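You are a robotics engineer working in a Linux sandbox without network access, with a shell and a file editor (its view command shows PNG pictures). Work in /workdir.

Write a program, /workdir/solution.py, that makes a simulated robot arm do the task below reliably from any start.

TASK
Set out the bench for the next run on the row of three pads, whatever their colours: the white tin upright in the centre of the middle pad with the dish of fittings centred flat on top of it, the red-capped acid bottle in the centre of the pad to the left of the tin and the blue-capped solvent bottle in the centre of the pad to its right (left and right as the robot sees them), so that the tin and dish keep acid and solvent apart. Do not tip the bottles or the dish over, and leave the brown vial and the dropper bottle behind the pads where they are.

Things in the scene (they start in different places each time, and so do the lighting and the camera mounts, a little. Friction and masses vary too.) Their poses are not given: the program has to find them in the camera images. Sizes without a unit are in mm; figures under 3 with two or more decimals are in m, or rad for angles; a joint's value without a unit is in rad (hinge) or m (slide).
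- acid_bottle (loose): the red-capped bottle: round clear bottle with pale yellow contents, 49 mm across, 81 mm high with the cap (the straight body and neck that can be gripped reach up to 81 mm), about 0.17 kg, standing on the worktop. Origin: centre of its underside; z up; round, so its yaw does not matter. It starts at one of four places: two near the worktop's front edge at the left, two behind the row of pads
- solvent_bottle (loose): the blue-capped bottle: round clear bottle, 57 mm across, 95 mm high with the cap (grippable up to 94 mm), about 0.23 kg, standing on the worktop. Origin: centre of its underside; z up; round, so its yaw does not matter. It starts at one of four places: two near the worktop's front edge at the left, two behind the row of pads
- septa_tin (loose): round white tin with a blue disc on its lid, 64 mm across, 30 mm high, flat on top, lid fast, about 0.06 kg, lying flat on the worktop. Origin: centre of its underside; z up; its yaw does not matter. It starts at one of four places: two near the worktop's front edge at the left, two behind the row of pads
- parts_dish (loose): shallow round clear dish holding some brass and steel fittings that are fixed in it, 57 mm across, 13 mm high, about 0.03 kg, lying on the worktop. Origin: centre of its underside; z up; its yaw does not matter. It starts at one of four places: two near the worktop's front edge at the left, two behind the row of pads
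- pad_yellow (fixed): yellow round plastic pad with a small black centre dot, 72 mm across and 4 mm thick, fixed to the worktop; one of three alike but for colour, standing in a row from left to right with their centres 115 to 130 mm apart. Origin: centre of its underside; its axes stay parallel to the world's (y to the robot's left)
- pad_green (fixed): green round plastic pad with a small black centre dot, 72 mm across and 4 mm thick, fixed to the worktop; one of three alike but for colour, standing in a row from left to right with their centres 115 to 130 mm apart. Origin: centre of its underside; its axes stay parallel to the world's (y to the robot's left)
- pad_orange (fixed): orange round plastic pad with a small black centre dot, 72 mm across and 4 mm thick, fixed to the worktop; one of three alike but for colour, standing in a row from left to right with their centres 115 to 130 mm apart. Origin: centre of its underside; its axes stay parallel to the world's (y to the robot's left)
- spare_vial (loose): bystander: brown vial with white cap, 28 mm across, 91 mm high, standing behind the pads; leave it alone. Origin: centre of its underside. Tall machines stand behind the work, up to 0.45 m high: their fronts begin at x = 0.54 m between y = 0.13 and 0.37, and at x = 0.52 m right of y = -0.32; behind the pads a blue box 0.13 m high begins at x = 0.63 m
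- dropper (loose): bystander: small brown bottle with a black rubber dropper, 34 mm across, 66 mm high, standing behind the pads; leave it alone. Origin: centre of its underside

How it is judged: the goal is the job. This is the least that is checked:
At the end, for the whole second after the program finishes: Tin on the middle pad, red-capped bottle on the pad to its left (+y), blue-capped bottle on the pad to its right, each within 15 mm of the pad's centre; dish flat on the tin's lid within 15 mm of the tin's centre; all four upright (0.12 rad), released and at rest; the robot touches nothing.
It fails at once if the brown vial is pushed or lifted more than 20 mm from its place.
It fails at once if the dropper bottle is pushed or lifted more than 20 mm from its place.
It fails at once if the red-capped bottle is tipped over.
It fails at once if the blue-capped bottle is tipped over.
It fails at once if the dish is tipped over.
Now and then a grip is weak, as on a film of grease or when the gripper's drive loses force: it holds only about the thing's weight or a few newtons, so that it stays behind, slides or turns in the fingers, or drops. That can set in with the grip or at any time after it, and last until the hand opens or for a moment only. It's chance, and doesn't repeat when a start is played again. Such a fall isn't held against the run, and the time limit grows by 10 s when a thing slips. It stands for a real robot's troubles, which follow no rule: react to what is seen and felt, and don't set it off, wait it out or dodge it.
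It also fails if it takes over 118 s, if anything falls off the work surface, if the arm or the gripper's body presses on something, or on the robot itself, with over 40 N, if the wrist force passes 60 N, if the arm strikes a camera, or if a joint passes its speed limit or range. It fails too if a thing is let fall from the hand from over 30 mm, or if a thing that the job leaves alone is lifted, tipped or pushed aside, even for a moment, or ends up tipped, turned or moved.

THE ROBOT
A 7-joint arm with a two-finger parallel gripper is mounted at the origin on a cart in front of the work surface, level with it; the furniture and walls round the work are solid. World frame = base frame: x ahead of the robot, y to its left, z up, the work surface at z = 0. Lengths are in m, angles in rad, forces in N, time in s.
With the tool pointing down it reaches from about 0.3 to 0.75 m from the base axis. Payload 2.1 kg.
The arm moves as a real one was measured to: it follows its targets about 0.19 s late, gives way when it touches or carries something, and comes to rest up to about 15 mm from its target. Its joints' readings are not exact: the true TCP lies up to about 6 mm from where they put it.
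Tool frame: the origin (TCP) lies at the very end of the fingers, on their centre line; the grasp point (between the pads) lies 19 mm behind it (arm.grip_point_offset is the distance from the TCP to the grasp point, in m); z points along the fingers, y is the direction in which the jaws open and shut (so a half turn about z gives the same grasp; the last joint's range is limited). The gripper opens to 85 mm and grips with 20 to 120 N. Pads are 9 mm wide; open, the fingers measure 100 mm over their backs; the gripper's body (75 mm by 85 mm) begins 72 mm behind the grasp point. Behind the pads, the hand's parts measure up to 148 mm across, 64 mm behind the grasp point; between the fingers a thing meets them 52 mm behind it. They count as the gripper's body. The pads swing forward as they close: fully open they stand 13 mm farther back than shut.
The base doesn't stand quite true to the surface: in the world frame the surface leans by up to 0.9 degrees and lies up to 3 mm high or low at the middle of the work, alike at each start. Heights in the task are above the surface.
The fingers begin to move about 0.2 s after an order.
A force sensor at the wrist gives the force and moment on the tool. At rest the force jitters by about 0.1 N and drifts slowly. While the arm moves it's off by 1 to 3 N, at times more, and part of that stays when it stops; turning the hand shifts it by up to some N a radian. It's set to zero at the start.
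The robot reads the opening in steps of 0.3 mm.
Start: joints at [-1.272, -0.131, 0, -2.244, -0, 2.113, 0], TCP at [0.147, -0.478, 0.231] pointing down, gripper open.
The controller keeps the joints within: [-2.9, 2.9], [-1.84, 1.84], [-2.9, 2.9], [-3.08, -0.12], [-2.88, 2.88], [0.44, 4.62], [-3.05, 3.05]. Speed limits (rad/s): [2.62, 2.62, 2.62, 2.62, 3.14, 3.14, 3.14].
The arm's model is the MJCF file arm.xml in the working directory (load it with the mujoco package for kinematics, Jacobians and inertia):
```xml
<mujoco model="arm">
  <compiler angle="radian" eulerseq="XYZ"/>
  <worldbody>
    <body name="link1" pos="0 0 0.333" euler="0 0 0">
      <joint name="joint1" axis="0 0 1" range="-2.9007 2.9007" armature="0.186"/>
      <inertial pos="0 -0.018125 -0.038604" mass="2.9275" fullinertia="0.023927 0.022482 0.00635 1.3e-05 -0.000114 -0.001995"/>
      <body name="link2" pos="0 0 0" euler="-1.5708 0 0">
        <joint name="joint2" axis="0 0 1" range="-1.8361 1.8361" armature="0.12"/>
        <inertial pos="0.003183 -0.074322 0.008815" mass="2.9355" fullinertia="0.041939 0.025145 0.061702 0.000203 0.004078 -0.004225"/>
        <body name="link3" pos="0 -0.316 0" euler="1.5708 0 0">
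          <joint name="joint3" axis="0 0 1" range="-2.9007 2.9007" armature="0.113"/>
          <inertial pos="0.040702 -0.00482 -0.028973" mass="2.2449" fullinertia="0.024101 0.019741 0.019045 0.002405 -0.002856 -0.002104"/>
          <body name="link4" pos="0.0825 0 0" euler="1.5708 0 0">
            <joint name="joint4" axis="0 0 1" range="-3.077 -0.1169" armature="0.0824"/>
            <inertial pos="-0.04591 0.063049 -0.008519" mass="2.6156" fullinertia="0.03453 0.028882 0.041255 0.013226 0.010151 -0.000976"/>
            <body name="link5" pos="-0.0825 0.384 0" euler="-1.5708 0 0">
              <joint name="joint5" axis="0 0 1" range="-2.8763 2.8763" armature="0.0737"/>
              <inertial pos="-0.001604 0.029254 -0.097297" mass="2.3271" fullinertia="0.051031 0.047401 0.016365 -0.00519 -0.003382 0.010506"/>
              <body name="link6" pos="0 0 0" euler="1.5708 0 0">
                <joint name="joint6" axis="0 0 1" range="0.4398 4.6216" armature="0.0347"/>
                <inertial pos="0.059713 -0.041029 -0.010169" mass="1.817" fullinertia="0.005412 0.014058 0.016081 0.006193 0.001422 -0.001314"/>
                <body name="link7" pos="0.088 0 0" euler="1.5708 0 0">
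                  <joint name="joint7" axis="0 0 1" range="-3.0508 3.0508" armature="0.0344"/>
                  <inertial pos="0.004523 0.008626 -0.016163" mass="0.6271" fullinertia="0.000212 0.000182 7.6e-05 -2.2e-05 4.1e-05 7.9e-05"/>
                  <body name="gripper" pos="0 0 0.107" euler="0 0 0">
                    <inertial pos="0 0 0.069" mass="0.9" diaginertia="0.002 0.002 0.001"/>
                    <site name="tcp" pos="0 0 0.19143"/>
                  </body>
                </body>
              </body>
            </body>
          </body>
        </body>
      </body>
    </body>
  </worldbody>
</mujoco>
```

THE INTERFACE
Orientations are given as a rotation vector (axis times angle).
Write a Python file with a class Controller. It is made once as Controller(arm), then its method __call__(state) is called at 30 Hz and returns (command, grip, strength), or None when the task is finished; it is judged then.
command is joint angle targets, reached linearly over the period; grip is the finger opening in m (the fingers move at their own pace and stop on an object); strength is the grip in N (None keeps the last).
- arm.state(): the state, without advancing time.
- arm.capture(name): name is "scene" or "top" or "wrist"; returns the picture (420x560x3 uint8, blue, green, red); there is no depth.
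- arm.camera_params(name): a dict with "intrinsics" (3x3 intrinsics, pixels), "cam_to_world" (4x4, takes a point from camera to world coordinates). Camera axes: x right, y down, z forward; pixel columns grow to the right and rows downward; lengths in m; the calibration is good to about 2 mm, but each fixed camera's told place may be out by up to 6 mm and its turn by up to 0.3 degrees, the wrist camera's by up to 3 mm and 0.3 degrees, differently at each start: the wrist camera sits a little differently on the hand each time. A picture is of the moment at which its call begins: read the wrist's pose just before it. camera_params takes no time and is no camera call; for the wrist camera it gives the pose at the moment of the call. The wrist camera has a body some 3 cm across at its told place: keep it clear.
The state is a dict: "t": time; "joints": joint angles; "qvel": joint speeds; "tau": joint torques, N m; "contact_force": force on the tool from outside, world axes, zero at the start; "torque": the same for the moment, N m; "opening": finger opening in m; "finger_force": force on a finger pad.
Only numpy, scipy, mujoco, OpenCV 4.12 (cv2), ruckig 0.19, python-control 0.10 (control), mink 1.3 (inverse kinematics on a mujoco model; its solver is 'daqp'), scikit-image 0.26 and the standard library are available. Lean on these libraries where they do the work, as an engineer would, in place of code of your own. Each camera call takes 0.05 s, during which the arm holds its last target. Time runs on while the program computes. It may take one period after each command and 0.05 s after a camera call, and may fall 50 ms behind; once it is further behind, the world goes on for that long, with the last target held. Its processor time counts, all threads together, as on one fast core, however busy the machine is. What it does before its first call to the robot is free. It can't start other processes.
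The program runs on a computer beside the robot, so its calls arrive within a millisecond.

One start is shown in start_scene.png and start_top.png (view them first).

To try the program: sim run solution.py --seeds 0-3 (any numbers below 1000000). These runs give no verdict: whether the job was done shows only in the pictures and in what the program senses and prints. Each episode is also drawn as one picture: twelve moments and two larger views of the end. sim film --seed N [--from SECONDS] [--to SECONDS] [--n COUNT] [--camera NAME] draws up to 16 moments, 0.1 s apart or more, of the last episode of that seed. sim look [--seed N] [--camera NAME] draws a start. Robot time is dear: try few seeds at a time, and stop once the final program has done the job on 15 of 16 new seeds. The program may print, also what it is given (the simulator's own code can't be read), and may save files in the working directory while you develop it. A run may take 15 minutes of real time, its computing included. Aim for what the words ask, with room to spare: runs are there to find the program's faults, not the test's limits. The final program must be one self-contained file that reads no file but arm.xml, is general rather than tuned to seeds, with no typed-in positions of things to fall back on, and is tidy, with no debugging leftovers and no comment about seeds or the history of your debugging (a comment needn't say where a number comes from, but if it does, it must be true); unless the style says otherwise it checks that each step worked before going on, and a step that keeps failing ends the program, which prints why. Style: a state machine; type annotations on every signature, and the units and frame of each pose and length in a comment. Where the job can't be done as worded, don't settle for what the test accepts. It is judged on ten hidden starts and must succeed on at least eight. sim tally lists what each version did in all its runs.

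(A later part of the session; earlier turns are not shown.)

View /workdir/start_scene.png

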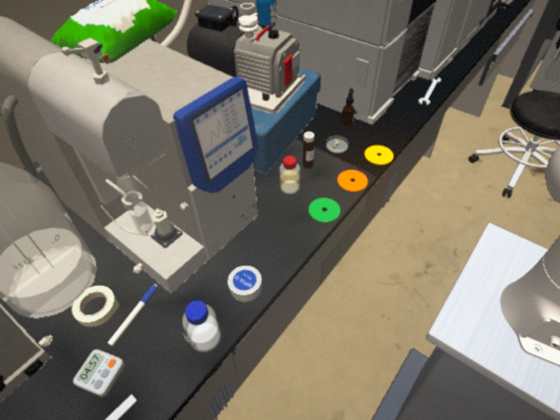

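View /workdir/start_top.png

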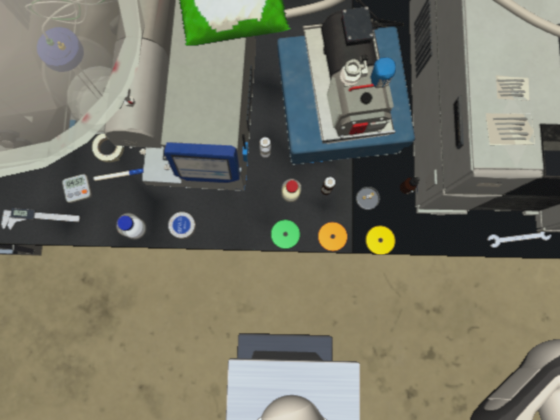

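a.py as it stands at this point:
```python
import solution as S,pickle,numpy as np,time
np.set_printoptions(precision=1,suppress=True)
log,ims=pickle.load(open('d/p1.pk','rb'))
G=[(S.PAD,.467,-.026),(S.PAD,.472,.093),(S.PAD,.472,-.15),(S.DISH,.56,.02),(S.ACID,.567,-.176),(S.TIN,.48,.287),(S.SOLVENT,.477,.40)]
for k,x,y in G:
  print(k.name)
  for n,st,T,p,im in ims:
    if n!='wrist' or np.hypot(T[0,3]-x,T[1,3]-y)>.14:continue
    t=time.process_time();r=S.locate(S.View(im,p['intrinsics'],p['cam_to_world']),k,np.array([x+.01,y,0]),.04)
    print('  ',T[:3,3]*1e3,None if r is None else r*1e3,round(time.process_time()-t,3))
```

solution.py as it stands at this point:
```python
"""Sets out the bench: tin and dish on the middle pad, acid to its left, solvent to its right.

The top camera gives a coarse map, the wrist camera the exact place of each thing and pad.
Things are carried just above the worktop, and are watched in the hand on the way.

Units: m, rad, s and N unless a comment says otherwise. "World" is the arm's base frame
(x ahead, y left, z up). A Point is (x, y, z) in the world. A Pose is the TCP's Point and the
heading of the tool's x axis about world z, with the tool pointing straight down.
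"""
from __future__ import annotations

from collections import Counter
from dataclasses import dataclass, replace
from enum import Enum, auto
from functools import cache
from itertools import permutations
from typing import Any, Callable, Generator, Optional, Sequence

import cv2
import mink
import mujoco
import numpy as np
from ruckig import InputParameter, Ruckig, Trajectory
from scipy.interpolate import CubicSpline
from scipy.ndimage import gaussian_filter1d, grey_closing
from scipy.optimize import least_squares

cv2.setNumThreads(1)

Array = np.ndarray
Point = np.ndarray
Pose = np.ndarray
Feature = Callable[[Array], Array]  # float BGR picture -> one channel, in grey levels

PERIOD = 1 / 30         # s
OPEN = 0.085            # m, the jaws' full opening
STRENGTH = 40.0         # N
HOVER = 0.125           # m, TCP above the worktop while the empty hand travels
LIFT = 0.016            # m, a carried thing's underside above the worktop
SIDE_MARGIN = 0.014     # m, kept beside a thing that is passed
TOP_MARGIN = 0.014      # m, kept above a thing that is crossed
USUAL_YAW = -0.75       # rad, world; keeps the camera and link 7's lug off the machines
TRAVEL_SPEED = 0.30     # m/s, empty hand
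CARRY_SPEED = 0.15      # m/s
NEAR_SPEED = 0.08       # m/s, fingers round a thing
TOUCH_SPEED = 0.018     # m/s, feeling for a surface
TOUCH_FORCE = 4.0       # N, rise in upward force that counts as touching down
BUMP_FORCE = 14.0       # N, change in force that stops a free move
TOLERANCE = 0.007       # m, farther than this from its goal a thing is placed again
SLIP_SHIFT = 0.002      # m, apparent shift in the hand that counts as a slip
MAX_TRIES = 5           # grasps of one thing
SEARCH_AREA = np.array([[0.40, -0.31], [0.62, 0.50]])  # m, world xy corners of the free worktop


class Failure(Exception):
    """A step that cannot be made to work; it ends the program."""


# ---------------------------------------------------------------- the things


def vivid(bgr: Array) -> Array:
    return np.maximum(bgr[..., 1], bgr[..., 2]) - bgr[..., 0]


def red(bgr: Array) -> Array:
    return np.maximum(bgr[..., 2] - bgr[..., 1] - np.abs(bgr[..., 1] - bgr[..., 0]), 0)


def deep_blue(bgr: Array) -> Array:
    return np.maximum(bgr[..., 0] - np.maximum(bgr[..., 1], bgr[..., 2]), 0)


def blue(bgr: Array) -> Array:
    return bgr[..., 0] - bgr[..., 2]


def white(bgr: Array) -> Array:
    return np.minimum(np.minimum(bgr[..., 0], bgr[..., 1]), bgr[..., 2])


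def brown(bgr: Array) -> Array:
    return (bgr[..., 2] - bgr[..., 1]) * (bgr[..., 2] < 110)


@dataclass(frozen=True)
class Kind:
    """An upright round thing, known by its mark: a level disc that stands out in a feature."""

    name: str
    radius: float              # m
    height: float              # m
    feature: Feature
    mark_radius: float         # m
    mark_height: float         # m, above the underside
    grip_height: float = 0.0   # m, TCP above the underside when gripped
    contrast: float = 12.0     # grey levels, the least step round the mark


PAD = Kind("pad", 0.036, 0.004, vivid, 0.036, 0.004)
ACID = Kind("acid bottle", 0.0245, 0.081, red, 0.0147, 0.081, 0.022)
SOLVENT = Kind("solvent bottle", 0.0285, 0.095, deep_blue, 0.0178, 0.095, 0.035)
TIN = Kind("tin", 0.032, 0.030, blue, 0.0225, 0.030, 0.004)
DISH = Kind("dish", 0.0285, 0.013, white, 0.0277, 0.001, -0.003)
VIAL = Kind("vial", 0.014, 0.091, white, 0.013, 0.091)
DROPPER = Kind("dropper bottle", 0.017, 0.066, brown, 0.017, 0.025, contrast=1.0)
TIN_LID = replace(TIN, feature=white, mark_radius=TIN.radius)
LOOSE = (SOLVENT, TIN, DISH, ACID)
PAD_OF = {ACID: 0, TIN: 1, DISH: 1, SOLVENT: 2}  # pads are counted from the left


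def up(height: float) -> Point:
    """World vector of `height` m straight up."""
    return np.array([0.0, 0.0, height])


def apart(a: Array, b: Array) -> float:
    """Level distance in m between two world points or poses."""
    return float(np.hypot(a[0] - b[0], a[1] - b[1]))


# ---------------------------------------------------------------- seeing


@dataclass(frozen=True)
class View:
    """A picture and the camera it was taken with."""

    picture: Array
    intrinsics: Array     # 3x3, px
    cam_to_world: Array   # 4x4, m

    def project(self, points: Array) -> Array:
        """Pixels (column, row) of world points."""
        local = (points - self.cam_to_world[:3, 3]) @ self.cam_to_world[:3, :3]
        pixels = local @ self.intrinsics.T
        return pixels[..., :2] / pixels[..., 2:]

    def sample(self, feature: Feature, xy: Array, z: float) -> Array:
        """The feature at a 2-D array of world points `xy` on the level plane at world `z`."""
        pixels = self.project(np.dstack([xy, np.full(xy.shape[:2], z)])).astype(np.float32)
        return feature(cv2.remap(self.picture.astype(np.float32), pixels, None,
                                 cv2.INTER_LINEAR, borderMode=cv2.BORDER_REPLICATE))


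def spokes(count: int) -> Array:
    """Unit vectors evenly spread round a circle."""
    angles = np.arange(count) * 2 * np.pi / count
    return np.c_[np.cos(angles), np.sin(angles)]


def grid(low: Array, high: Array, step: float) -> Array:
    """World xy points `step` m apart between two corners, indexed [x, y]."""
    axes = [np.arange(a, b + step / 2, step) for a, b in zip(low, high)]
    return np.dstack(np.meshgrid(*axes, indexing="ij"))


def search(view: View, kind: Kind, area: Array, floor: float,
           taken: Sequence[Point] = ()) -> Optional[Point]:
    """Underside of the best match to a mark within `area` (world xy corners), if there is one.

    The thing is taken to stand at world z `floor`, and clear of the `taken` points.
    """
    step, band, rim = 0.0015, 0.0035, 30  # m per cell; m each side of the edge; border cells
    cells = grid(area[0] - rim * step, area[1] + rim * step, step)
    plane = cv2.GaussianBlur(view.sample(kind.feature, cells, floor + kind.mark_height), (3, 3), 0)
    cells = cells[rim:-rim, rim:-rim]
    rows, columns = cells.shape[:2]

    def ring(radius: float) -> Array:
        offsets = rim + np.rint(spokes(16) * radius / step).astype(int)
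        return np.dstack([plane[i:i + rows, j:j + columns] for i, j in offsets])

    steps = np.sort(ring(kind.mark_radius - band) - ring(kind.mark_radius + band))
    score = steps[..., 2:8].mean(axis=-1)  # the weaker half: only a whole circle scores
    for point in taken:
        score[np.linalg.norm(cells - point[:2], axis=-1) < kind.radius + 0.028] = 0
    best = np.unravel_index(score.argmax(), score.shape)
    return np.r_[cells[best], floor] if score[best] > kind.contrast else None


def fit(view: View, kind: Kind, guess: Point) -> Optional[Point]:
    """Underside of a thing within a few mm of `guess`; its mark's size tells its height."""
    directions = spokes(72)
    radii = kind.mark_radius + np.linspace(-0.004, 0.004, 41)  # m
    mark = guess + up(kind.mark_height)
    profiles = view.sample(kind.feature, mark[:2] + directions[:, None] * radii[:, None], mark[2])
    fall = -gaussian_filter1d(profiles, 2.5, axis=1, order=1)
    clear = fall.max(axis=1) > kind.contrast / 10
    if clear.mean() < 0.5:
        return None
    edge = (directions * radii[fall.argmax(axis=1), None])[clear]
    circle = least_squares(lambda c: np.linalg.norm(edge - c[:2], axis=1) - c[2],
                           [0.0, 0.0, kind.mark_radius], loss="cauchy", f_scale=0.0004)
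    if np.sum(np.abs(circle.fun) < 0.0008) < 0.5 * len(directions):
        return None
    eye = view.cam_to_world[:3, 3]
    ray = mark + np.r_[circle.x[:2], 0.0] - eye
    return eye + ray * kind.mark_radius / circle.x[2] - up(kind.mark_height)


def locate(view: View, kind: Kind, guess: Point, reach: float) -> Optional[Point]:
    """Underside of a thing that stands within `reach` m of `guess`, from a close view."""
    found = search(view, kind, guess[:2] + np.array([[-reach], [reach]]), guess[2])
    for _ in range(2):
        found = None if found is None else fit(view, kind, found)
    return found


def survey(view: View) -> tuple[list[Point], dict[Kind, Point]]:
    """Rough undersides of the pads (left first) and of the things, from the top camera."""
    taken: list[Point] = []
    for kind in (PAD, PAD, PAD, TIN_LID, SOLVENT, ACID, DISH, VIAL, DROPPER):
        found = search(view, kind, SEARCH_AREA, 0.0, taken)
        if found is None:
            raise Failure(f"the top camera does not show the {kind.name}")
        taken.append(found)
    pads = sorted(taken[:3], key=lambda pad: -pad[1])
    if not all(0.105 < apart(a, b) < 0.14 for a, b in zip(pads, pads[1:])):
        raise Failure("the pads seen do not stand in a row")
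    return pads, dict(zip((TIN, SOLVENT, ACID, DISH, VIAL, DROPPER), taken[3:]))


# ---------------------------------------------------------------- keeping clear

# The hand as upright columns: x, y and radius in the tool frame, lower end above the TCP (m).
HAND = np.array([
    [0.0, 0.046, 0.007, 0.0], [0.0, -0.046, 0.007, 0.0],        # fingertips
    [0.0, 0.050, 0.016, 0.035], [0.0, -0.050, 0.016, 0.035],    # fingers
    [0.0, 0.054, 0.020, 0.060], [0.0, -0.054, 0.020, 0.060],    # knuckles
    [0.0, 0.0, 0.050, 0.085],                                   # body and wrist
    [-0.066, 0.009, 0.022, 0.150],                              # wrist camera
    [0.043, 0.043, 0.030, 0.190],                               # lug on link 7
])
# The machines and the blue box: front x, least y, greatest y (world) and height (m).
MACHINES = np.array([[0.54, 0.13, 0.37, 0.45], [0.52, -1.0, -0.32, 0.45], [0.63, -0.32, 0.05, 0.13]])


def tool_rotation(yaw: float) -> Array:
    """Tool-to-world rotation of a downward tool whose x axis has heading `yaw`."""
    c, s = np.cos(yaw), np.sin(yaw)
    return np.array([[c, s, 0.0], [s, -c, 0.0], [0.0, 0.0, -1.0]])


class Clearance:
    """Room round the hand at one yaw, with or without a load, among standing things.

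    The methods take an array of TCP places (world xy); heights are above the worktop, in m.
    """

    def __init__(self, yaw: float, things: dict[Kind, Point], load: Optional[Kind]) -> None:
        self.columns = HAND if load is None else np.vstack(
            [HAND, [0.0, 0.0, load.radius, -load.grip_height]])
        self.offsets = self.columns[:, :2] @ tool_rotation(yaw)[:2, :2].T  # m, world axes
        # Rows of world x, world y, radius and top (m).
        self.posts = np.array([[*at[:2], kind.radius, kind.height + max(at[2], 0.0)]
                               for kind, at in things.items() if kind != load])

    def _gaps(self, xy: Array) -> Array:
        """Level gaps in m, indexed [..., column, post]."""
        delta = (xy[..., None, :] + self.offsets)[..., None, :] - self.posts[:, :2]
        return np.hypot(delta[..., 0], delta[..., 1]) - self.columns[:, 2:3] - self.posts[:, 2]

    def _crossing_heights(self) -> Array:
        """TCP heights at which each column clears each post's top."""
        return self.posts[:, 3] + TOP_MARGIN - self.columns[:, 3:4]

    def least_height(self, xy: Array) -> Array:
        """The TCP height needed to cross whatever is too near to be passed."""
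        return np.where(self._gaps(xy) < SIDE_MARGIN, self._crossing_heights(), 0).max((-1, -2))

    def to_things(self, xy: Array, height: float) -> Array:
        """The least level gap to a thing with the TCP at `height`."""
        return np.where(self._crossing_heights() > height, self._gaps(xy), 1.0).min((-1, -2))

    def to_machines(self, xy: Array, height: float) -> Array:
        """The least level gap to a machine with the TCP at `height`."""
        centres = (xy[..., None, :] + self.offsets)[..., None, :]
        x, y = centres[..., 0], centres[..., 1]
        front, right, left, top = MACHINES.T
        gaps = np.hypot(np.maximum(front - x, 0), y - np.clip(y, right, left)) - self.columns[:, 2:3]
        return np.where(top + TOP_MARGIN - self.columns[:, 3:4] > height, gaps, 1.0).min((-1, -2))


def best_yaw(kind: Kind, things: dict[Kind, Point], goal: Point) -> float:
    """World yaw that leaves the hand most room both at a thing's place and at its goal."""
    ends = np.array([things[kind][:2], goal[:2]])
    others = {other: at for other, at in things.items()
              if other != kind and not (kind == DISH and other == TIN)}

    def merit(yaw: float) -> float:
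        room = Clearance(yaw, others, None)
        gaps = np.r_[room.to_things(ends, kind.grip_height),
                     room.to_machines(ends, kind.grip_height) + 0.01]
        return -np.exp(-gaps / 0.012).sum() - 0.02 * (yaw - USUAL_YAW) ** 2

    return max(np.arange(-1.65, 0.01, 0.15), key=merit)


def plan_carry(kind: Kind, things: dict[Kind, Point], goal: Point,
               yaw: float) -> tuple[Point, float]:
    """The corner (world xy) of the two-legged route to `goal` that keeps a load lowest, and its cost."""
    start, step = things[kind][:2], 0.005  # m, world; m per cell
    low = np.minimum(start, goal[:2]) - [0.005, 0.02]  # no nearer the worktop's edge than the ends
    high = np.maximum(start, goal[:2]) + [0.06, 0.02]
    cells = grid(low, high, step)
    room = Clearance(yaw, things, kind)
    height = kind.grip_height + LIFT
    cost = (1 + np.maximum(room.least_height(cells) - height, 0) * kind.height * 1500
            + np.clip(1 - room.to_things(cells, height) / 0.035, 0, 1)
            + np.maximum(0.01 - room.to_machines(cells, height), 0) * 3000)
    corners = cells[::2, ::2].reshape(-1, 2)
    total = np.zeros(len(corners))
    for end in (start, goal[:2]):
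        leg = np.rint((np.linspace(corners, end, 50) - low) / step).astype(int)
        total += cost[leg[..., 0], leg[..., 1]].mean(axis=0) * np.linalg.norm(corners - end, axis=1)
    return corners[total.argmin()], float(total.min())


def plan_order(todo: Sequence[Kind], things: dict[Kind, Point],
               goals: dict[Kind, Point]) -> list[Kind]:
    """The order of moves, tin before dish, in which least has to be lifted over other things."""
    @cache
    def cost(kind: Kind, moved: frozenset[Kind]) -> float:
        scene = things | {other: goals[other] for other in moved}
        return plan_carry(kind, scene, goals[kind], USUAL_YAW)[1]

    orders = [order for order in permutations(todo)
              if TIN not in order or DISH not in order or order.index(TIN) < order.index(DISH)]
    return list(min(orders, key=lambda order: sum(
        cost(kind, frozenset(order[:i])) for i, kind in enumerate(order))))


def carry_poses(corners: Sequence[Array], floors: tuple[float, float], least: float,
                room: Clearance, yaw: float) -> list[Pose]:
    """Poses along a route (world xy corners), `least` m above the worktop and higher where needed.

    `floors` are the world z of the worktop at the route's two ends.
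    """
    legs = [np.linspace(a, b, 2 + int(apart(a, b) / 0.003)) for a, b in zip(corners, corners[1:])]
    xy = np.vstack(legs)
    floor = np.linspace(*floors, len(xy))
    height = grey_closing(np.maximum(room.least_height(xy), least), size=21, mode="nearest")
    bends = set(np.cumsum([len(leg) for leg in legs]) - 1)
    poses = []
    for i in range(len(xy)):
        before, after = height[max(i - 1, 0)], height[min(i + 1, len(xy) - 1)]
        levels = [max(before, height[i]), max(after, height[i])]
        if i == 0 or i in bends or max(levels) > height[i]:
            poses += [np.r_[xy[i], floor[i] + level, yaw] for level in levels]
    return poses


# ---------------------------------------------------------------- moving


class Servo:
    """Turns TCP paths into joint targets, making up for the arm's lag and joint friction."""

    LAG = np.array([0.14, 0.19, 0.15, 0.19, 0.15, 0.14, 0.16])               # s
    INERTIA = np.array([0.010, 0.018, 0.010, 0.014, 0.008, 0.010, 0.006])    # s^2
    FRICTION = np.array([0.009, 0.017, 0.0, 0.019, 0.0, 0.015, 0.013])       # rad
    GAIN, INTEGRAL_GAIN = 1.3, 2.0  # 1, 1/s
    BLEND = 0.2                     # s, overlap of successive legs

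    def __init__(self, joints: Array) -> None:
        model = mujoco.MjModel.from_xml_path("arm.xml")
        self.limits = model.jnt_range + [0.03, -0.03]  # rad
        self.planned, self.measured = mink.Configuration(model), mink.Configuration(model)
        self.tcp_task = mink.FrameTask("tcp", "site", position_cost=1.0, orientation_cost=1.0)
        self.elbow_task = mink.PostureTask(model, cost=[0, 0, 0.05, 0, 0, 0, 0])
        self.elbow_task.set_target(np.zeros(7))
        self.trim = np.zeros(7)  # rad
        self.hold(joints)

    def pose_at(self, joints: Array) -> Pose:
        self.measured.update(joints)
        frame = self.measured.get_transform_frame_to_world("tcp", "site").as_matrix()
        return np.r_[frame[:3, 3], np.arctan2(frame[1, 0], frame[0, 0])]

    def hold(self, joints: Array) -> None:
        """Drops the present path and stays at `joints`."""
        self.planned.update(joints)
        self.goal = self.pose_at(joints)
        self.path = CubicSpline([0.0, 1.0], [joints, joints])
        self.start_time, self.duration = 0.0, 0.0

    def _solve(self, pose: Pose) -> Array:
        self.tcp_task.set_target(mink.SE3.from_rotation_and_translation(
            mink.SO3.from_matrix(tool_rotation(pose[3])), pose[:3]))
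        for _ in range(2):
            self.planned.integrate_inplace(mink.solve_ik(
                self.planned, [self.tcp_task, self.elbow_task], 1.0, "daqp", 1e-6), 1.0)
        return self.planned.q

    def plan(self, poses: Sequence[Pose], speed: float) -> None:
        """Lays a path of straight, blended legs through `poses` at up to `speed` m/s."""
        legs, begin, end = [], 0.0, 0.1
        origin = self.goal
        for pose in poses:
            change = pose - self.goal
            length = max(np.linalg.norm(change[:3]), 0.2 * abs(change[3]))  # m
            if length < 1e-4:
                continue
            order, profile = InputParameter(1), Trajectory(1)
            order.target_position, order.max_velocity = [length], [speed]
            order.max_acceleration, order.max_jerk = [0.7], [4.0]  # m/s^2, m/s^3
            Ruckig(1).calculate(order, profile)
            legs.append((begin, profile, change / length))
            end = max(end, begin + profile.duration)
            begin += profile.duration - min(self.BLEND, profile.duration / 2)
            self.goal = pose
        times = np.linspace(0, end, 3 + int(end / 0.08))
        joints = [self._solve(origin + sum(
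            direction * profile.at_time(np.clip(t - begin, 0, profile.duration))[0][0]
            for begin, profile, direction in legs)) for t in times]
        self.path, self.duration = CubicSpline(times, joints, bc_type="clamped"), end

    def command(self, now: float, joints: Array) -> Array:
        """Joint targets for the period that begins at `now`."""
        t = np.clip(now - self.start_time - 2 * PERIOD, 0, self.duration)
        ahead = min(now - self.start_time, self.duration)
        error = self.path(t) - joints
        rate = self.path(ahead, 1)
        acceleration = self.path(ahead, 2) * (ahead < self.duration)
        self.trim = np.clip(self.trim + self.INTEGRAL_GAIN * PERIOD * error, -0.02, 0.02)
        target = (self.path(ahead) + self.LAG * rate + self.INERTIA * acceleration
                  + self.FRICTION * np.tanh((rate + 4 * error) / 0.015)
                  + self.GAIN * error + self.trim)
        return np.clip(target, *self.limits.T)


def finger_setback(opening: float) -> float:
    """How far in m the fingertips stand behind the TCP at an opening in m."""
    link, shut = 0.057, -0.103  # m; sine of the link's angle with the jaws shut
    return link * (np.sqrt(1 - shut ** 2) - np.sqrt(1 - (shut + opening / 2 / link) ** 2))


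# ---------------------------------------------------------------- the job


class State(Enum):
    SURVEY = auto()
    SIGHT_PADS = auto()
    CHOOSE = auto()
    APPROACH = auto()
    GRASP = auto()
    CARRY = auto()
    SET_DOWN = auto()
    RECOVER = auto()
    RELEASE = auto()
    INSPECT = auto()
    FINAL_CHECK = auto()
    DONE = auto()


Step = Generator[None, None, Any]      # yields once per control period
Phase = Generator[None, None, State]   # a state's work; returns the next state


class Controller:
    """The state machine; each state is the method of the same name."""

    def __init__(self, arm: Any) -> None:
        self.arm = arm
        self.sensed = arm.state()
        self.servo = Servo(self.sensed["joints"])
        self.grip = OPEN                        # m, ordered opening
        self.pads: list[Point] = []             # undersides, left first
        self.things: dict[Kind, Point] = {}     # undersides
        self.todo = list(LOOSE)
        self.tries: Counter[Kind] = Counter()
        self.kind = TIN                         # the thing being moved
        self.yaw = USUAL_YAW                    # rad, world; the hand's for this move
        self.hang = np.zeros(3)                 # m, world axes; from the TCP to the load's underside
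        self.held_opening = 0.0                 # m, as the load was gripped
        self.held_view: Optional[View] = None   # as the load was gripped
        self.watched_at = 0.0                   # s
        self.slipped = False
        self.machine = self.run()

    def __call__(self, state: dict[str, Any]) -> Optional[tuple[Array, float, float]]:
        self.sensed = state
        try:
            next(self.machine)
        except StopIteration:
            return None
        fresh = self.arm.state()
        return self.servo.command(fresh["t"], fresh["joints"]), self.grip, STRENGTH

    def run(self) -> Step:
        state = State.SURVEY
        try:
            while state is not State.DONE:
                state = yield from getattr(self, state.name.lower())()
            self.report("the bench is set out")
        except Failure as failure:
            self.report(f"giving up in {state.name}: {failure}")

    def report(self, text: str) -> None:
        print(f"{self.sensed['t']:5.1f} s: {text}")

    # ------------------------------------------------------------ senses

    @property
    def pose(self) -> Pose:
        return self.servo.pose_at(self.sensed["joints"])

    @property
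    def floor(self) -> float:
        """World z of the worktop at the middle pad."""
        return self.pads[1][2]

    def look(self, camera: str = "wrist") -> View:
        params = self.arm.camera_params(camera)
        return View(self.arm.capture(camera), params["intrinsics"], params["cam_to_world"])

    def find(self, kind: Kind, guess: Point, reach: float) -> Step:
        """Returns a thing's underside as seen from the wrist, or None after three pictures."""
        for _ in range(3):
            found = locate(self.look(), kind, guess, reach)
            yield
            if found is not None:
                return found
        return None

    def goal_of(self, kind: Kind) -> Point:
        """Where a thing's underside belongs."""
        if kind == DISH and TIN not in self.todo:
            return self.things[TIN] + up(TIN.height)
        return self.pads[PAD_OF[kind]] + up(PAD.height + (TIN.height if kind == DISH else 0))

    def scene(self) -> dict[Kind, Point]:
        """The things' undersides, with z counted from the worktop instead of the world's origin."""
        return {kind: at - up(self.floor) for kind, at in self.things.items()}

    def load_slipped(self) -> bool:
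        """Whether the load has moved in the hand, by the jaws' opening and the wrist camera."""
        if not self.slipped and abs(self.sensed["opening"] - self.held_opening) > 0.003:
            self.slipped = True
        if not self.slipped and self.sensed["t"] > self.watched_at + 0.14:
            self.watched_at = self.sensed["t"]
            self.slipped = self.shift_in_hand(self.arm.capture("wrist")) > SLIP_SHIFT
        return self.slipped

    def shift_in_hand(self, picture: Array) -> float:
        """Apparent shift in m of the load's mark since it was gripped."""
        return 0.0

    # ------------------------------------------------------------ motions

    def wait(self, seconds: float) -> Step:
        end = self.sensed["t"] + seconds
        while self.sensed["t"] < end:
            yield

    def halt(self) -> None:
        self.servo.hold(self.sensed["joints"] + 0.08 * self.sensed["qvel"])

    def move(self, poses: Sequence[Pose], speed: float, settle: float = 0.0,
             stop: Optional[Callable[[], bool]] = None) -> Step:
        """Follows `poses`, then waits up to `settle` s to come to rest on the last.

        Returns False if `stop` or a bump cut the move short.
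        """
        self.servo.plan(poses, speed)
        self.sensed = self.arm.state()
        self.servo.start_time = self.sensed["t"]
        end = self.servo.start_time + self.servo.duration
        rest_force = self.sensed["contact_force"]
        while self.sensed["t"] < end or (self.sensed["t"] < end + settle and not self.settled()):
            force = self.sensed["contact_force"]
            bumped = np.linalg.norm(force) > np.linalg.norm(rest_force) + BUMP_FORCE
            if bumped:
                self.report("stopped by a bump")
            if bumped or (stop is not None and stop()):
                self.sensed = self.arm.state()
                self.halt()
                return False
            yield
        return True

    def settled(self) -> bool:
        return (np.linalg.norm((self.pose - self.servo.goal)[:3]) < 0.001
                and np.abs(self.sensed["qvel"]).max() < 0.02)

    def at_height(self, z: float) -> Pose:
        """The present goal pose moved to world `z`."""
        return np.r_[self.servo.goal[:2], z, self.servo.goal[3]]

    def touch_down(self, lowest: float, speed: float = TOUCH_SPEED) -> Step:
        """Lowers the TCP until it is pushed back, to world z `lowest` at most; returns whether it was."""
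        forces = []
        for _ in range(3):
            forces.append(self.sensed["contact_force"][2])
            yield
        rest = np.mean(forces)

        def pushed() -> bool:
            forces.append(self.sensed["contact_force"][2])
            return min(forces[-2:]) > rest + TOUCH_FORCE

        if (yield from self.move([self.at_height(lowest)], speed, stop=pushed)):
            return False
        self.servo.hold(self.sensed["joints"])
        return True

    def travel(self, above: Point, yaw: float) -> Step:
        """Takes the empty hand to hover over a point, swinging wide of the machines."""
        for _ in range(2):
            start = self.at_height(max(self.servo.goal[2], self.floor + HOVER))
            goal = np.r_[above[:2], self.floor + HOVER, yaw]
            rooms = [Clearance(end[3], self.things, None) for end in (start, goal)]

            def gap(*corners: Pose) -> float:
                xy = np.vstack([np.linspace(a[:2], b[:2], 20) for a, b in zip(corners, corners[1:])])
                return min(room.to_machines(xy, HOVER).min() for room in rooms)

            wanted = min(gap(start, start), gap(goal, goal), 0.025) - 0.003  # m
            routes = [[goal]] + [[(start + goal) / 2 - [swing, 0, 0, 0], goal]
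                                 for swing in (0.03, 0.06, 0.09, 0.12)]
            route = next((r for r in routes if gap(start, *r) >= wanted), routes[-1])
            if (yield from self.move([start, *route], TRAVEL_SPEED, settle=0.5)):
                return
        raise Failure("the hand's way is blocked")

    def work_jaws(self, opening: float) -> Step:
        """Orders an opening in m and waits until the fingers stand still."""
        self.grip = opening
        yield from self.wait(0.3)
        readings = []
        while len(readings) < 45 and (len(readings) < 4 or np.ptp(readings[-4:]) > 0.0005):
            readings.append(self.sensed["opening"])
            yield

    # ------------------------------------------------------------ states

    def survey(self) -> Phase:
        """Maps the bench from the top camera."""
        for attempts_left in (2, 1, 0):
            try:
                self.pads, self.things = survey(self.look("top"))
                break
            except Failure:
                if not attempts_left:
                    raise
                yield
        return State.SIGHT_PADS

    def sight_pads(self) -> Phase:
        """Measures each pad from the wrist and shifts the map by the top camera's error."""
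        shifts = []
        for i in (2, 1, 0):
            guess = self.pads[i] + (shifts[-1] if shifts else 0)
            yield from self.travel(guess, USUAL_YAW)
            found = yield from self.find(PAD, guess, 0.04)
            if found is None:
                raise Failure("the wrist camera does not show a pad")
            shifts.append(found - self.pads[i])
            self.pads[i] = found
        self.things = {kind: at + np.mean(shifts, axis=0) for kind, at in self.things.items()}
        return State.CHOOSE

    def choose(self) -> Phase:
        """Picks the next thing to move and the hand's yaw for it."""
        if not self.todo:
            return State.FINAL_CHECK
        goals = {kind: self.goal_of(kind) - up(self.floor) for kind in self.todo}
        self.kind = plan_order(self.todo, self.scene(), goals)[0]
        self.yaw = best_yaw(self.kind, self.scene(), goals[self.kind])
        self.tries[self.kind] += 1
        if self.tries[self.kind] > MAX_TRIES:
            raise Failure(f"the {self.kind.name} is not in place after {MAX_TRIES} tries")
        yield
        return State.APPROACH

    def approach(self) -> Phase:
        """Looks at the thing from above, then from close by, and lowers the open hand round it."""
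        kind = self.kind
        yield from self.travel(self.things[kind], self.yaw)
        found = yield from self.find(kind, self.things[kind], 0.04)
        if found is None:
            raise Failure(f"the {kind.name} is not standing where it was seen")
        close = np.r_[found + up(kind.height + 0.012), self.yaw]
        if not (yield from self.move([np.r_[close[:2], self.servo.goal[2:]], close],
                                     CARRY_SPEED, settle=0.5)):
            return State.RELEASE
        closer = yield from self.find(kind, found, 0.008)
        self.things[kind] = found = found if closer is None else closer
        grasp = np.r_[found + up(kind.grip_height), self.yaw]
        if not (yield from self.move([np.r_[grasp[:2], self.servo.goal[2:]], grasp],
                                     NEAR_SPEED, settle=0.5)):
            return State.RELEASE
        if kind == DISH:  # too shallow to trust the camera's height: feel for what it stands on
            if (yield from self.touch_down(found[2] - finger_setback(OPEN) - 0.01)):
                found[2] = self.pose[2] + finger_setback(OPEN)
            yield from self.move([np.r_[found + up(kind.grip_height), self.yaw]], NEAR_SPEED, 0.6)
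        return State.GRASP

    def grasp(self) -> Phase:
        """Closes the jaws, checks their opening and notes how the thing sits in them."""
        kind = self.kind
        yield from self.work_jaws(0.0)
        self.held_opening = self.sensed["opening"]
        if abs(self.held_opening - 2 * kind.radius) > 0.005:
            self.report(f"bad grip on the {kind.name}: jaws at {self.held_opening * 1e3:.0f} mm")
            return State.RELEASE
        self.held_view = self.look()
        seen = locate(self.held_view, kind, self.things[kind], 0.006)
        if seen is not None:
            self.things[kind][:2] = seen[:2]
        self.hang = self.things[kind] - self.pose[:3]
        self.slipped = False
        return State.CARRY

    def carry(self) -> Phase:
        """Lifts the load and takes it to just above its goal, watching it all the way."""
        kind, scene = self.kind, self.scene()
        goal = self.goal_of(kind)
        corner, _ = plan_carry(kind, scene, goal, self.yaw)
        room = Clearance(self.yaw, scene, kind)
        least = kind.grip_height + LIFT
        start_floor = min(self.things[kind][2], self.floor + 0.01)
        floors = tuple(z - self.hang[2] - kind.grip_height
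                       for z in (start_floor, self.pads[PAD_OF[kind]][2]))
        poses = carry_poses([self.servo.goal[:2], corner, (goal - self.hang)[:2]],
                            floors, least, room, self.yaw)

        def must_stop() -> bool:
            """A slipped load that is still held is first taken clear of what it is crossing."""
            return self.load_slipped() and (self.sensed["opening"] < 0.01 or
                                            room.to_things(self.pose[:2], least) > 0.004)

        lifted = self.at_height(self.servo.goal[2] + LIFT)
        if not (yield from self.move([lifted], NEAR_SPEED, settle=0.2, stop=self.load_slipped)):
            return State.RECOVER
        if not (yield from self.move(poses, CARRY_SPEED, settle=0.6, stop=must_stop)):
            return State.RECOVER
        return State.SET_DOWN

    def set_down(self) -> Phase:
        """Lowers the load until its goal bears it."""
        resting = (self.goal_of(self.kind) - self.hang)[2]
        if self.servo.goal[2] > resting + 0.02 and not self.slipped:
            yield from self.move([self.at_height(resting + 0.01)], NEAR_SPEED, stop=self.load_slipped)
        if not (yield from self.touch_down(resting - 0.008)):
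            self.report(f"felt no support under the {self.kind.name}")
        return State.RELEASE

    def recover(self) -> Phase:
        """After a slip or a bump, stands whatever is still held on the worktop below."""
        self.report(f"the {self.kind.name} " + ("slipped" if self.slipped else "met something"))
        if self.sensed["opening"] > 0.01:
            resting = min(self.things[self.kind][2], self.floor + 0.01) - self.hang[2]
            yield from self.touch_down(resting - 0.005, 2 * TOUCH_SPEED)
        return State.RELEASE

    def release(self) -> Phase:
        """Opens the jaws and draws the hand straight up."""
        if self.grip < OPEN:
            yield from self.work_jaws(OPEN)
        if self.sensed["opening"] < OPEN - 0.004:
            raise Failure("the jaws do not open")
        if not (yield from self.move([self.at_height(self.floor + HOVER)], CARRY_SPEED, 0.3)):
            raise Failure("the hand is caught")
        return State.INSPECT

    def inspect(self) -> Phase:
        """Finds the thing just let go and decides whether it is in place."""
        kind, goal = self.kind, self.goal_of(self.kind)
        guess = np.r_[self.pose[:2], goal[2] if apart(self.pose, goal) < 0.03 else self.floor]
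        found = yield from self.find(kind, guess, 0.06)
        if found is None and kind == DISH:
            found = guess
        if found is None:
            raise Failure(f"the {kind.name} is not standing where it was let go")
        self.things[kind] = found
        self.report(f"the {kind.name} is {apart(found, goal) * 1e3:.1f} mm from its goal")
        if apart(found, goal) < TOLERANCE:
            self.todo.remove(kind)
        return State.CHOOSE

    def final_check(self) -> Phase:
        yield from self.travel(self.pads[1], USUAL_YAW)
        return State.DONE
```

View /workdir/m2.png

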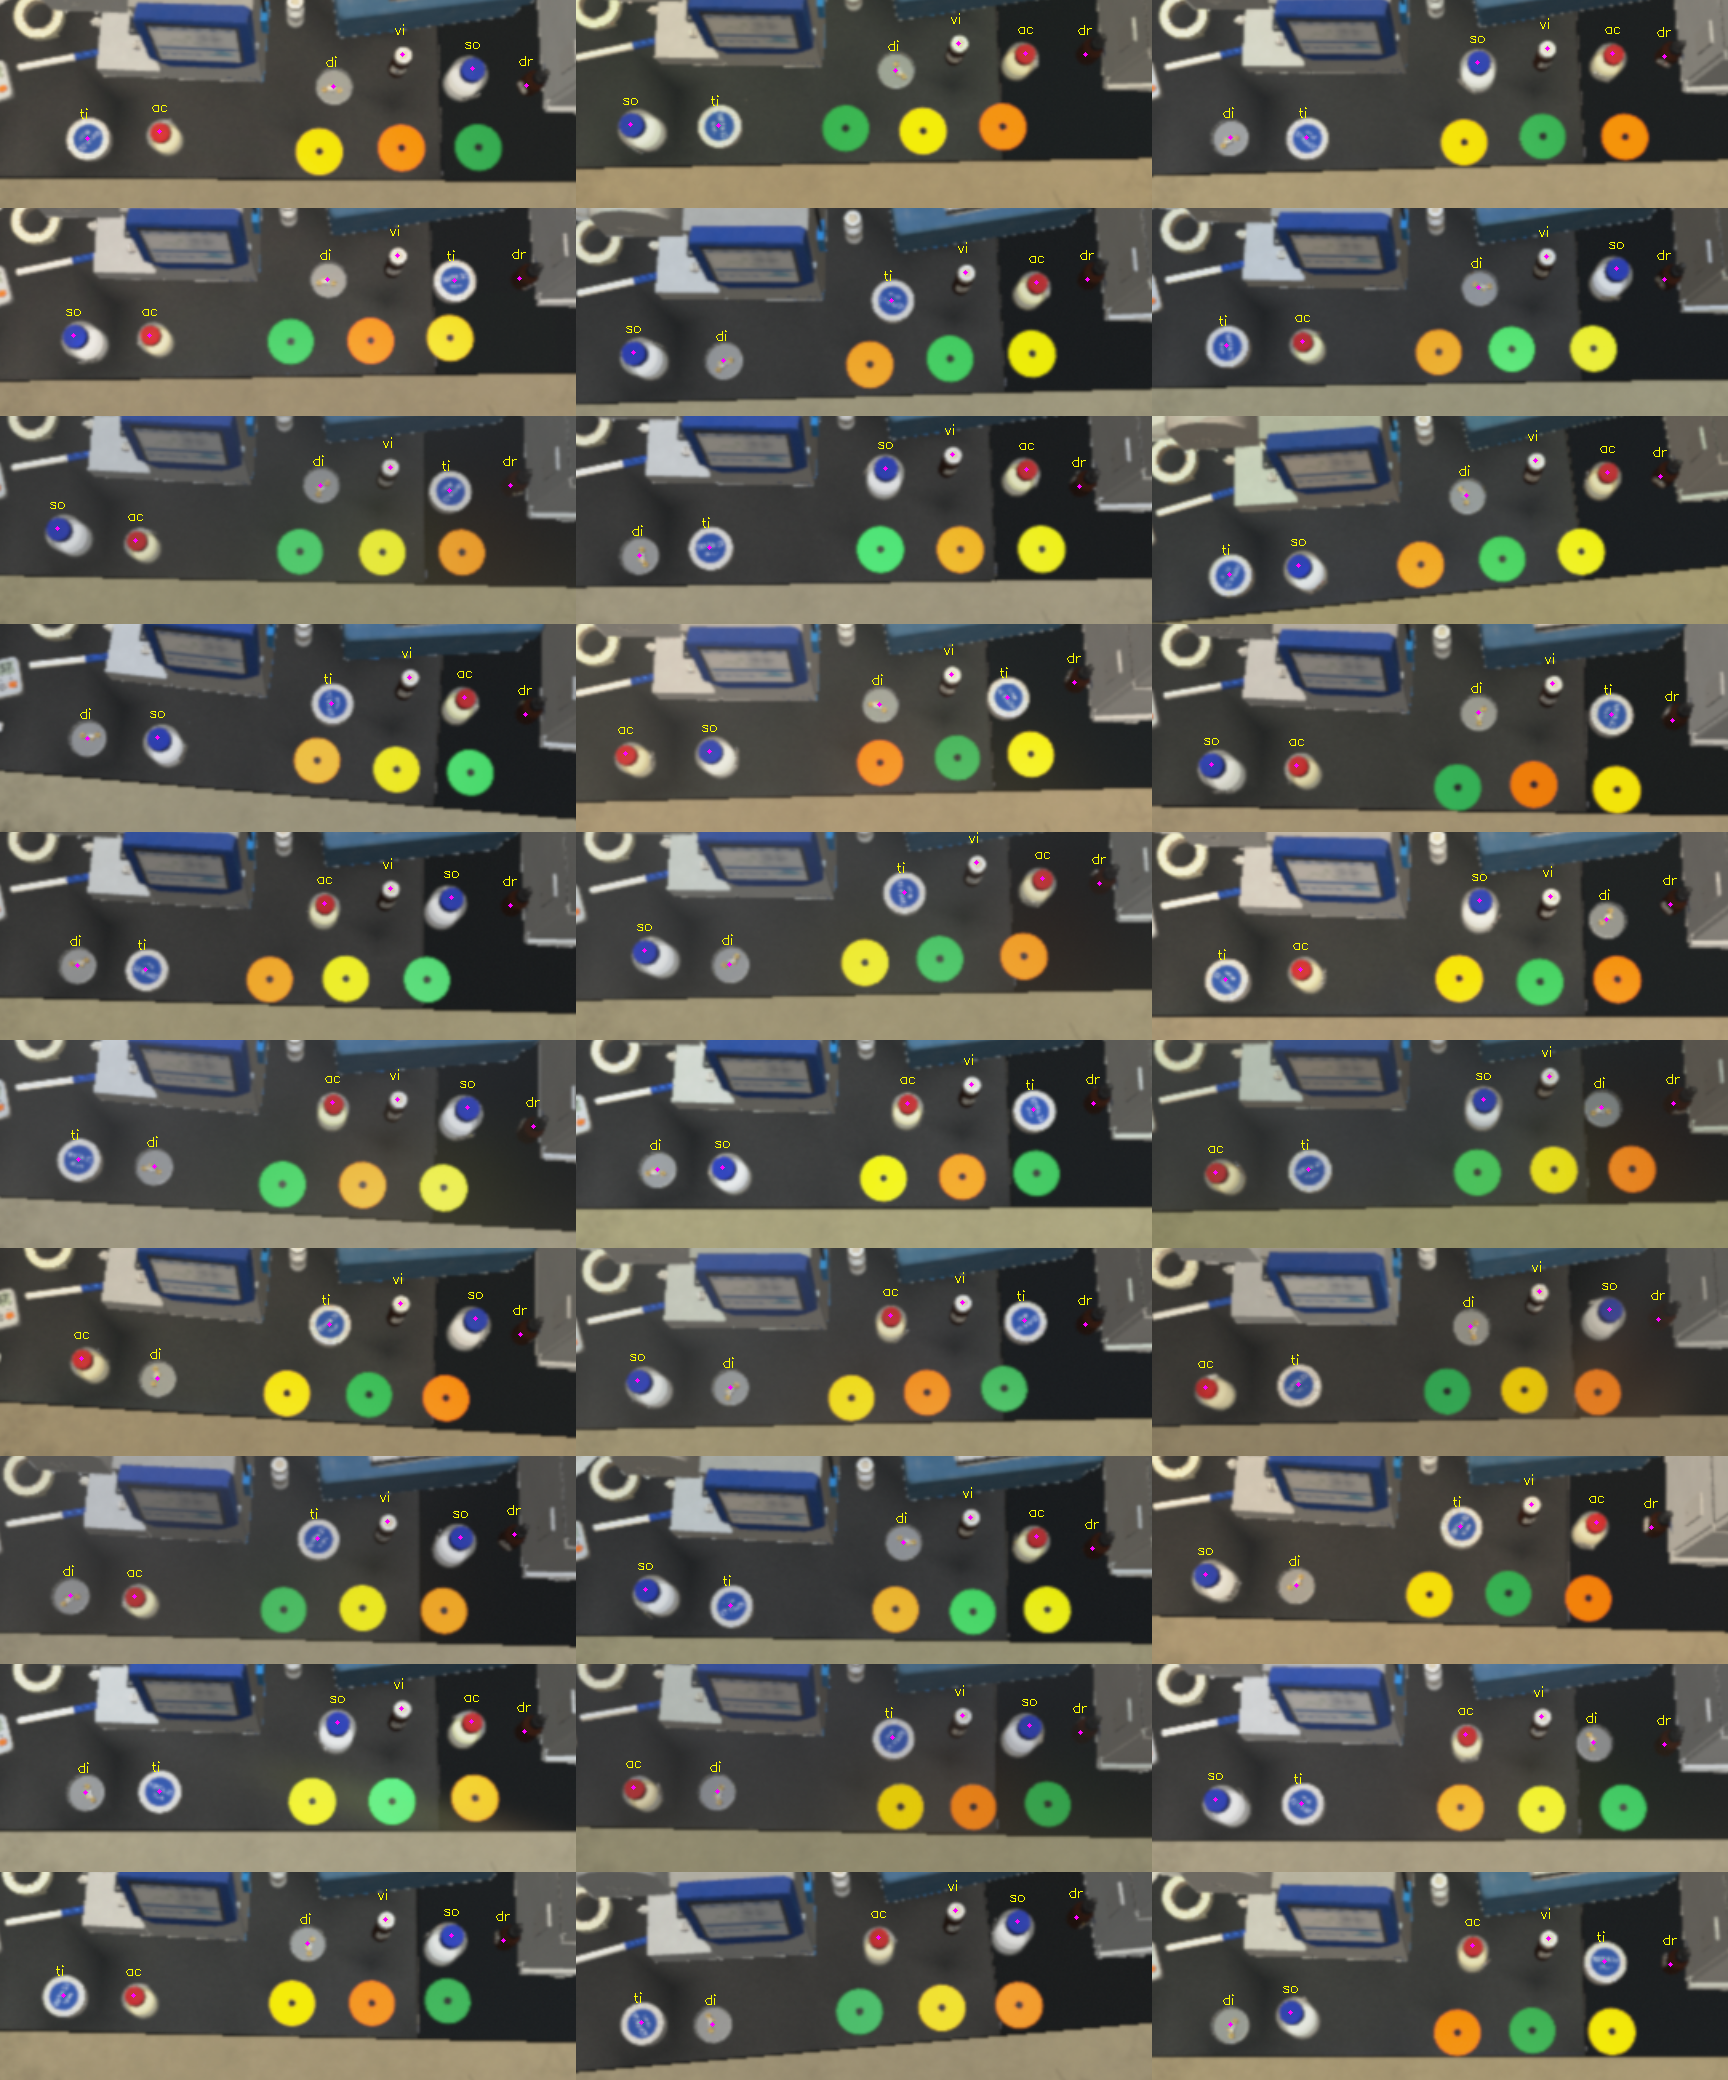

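```bash
cd /workdir; python - <<'E'
s=open('solution.py').read()
s=s.replace('''    contrast: float = 12.0     # grey levels, the least step round the mark
''','''    contrast: float = 12.0     # grey levels, the least step round the mark
    clear: bool = False        # measured by its rim, a thin bright line, instead of by its mark
''')
s=s.replace("0.0277, 0.001, -0.003)","0.0277, 0.001, -0.003, clear=True)")
a=s.index("def fit(");b=s.index("def locate(")
s=s[:a]+'''def fit(view: View, kind: Kind, guess: Point) -> Optional[Point]:
    """Underside of a thing within a few mm of `guess`; its outline's size tells its height."""
    radius, height = ((kind.radius - 0.0005, kind.height) if kind.clear
                      else (kind.mark_radius, kind.mark_height))  # m
    directions = spokes(72)
    radii = radius + np.linspace(-0.004, 0.004, 81)  # m
    centre = guess + up(height)
    profiles = view.sample(kind.feature, centre[:2] + directions[:, None] * radii[:, None], centre[2])
    if kind.clear:
        response = -gaussian_filter1d(profiles, 5, axis=1, order=2, mode="nearest", truncate=6) * 5
        peak = response.argmax(axis=1)
    else:  # the innermost strong fall: beyond a cap's top comes its darker side
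        response = -gaussian_filter1d(profiles, 5, axis=1, order=1, mode="nearest")
        strong = response >= 0.4 * response.max(axis=1, keepdims=True)
        peak = (strong & (np.diff(response, axis=1, append=0) <= 0)).argmax(axis=1)
    sharp = response.max(axis=1) > kind.contrast / 30
    if sharp.mean() < 0.5:
        return None
    edge = (directions * radii[peak, None])[sharp]
    circle = least_squares(lambda c: np.linalg.norm(edge - c[:2], axis=1) - c[2],
                           [0.0, 0.0, radius], loss="cauchy", f_scale=0.0003)
    if np.sum(np.abs(circle.fun) < 0.0007) < 0.5 * len(directions):
        return None
    eye = view.cam_to_world[:3, 3]
    ray = centre + np.r_[circle.x[:2], 0.0] - eye
    return eye + ray * radius / circle.x[2] - up(height)


'''+s[b:]
s=s.replace("red, 0.0147","red, 0.0148").replace("deep_blue, 0.0178","deep_blue, 0.0180")
open('solution.py','w').write(s)
E
python a.py | tail -22
cat > devtail.py <<'E'


import pickle, time
_Base = Controller
class _Arm:
    def __init__(s, arm, c): s.a=arm; s.c=c; s.ims=[]
    def state(s): return s.a.state()
    def camera_params(s,n): return s.a.camera_params(n)
    def capture(s,n):
        st=s.a.state(); p=s.a.camera_params(n); im=s.a.capture(n)
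        s.ims.append(dict(n=n,st=st,p=p,im=im,phase=s.c.phase,kind=s.c.kind.name)); return im
class Controller(_Base):
    def __init__(s, arm):
        s.phase='';s.log=[];s.finds=[]
        super().__init__(_Arm(arm,s))
        for st in State:
            n=st.name.lower()
            if hasattr(s,n): setattr(s,n,s._w(n,getattr(s,n)))
    def _w(s,n,f):
        def g():
            s.phase=n; return (yield from f())
        return g
    def find(s,kind,guess,reach):
        r=yield from super().find(kind,guess,reach)
        s.finds.append((s.sensed['t'],s.phase,kind.name,guess.copy(),None if r is None else r.copy(),s.pose)); return r
    def __call__(s,st):
        try: r=super().__call__(st)
        except Exception:
            import traceback; traceback.print_exc(); print(traceback.format_exc()); r=None
        sv=s.servo
        s.log.append(dict(st=st,phase=s.phase,kind=s.kind.name,ref=sv.path(np.clip(st['t']-sv.start_time-2*PERIOD,0,sv.duration)),u=None if r is None else r[0],trim=sv.trim.copy()))
        if r is None:
            s.arm.capture('top');s.arm.capture('scene');s.arm.capture('wrist')
            f=f'd/r_{time.time():.0f}.pk';print(f)
            pickle.dump(dict(log=s.log,ims=s.arm.ims,finds=s.finds),open(f,'wb'))
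        return r
E
cat solution.py devtail.py > dev.py; sim run dev.py --seeds 1
```

```text
   [459.9 -13.  120. ] [ 472.9 -149.3    1.6] 0.018
   [459.8 -13.  120. ] [ 474.1 -147.9   -5.7] 0.026
   [459.8 -14.1 120. ] [ 470.7 -151.    -4.2] 0.022
dish
   [537.8   9.2 151.2] [562.5  12.1  -0.2] 0.011
   [459.9 -13.  120. ] [562.   14.8  -0.8] 0.01
   [459.8 -13.  120. ] [562.7  17.6  -0.8] 0.01
   [459.8 -14.1 120. ] [559.   15.6  -0.7] 0.011
acid bottle
   [ 550.9 -160.2  150.7] [ 565.8 -176.3    4.8] 0.014
tin
   [431.7 301.4 138.2] [480.2 287.6   0.5] 0.016
   [440.5 409.6 139.8] [481.6 287.9   2.9] 0.019
   [440.6 409.7 139.9] [481.7 287.8   2.8] 0.017
   [440.6 409.7 139.9] [481.6 287.8   2.9] 0.018
   [440.6 409.7 139.9] [481.7 287.8   2.8] 0.017
solvent bottle
   [431.7 301.4 138.2] None 0.024
   [440.5 409.6 139.8] [476.  402.3   2.7] 0.018
   [440.6 409.7 139.9] [475.9 402.2   3.2] 0.019
   [440.6 409.7 139.9] [476.  402.3   2.8] 0.018
   [440.6 409.7 139.9] [476.  402.3   2.8] 0.023
seed 1: stopped at 11.73 s: the arm or the gripper's body pressed on something with over 40 N (gripper body/arm wrist3 on concentrator_c5) (11.73 s, 0.27 s of it while the program computed)
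  peaks (forces smoothed over 0.04 s; joint_speed as a share of its limit): {'wrist_N': 48.6, 'joint_speed': 0.38}
seed 1 drawn, picture: /workdir/pics/film_4_1.png
1 run
```

View /workdir/pics/film_4_1.png

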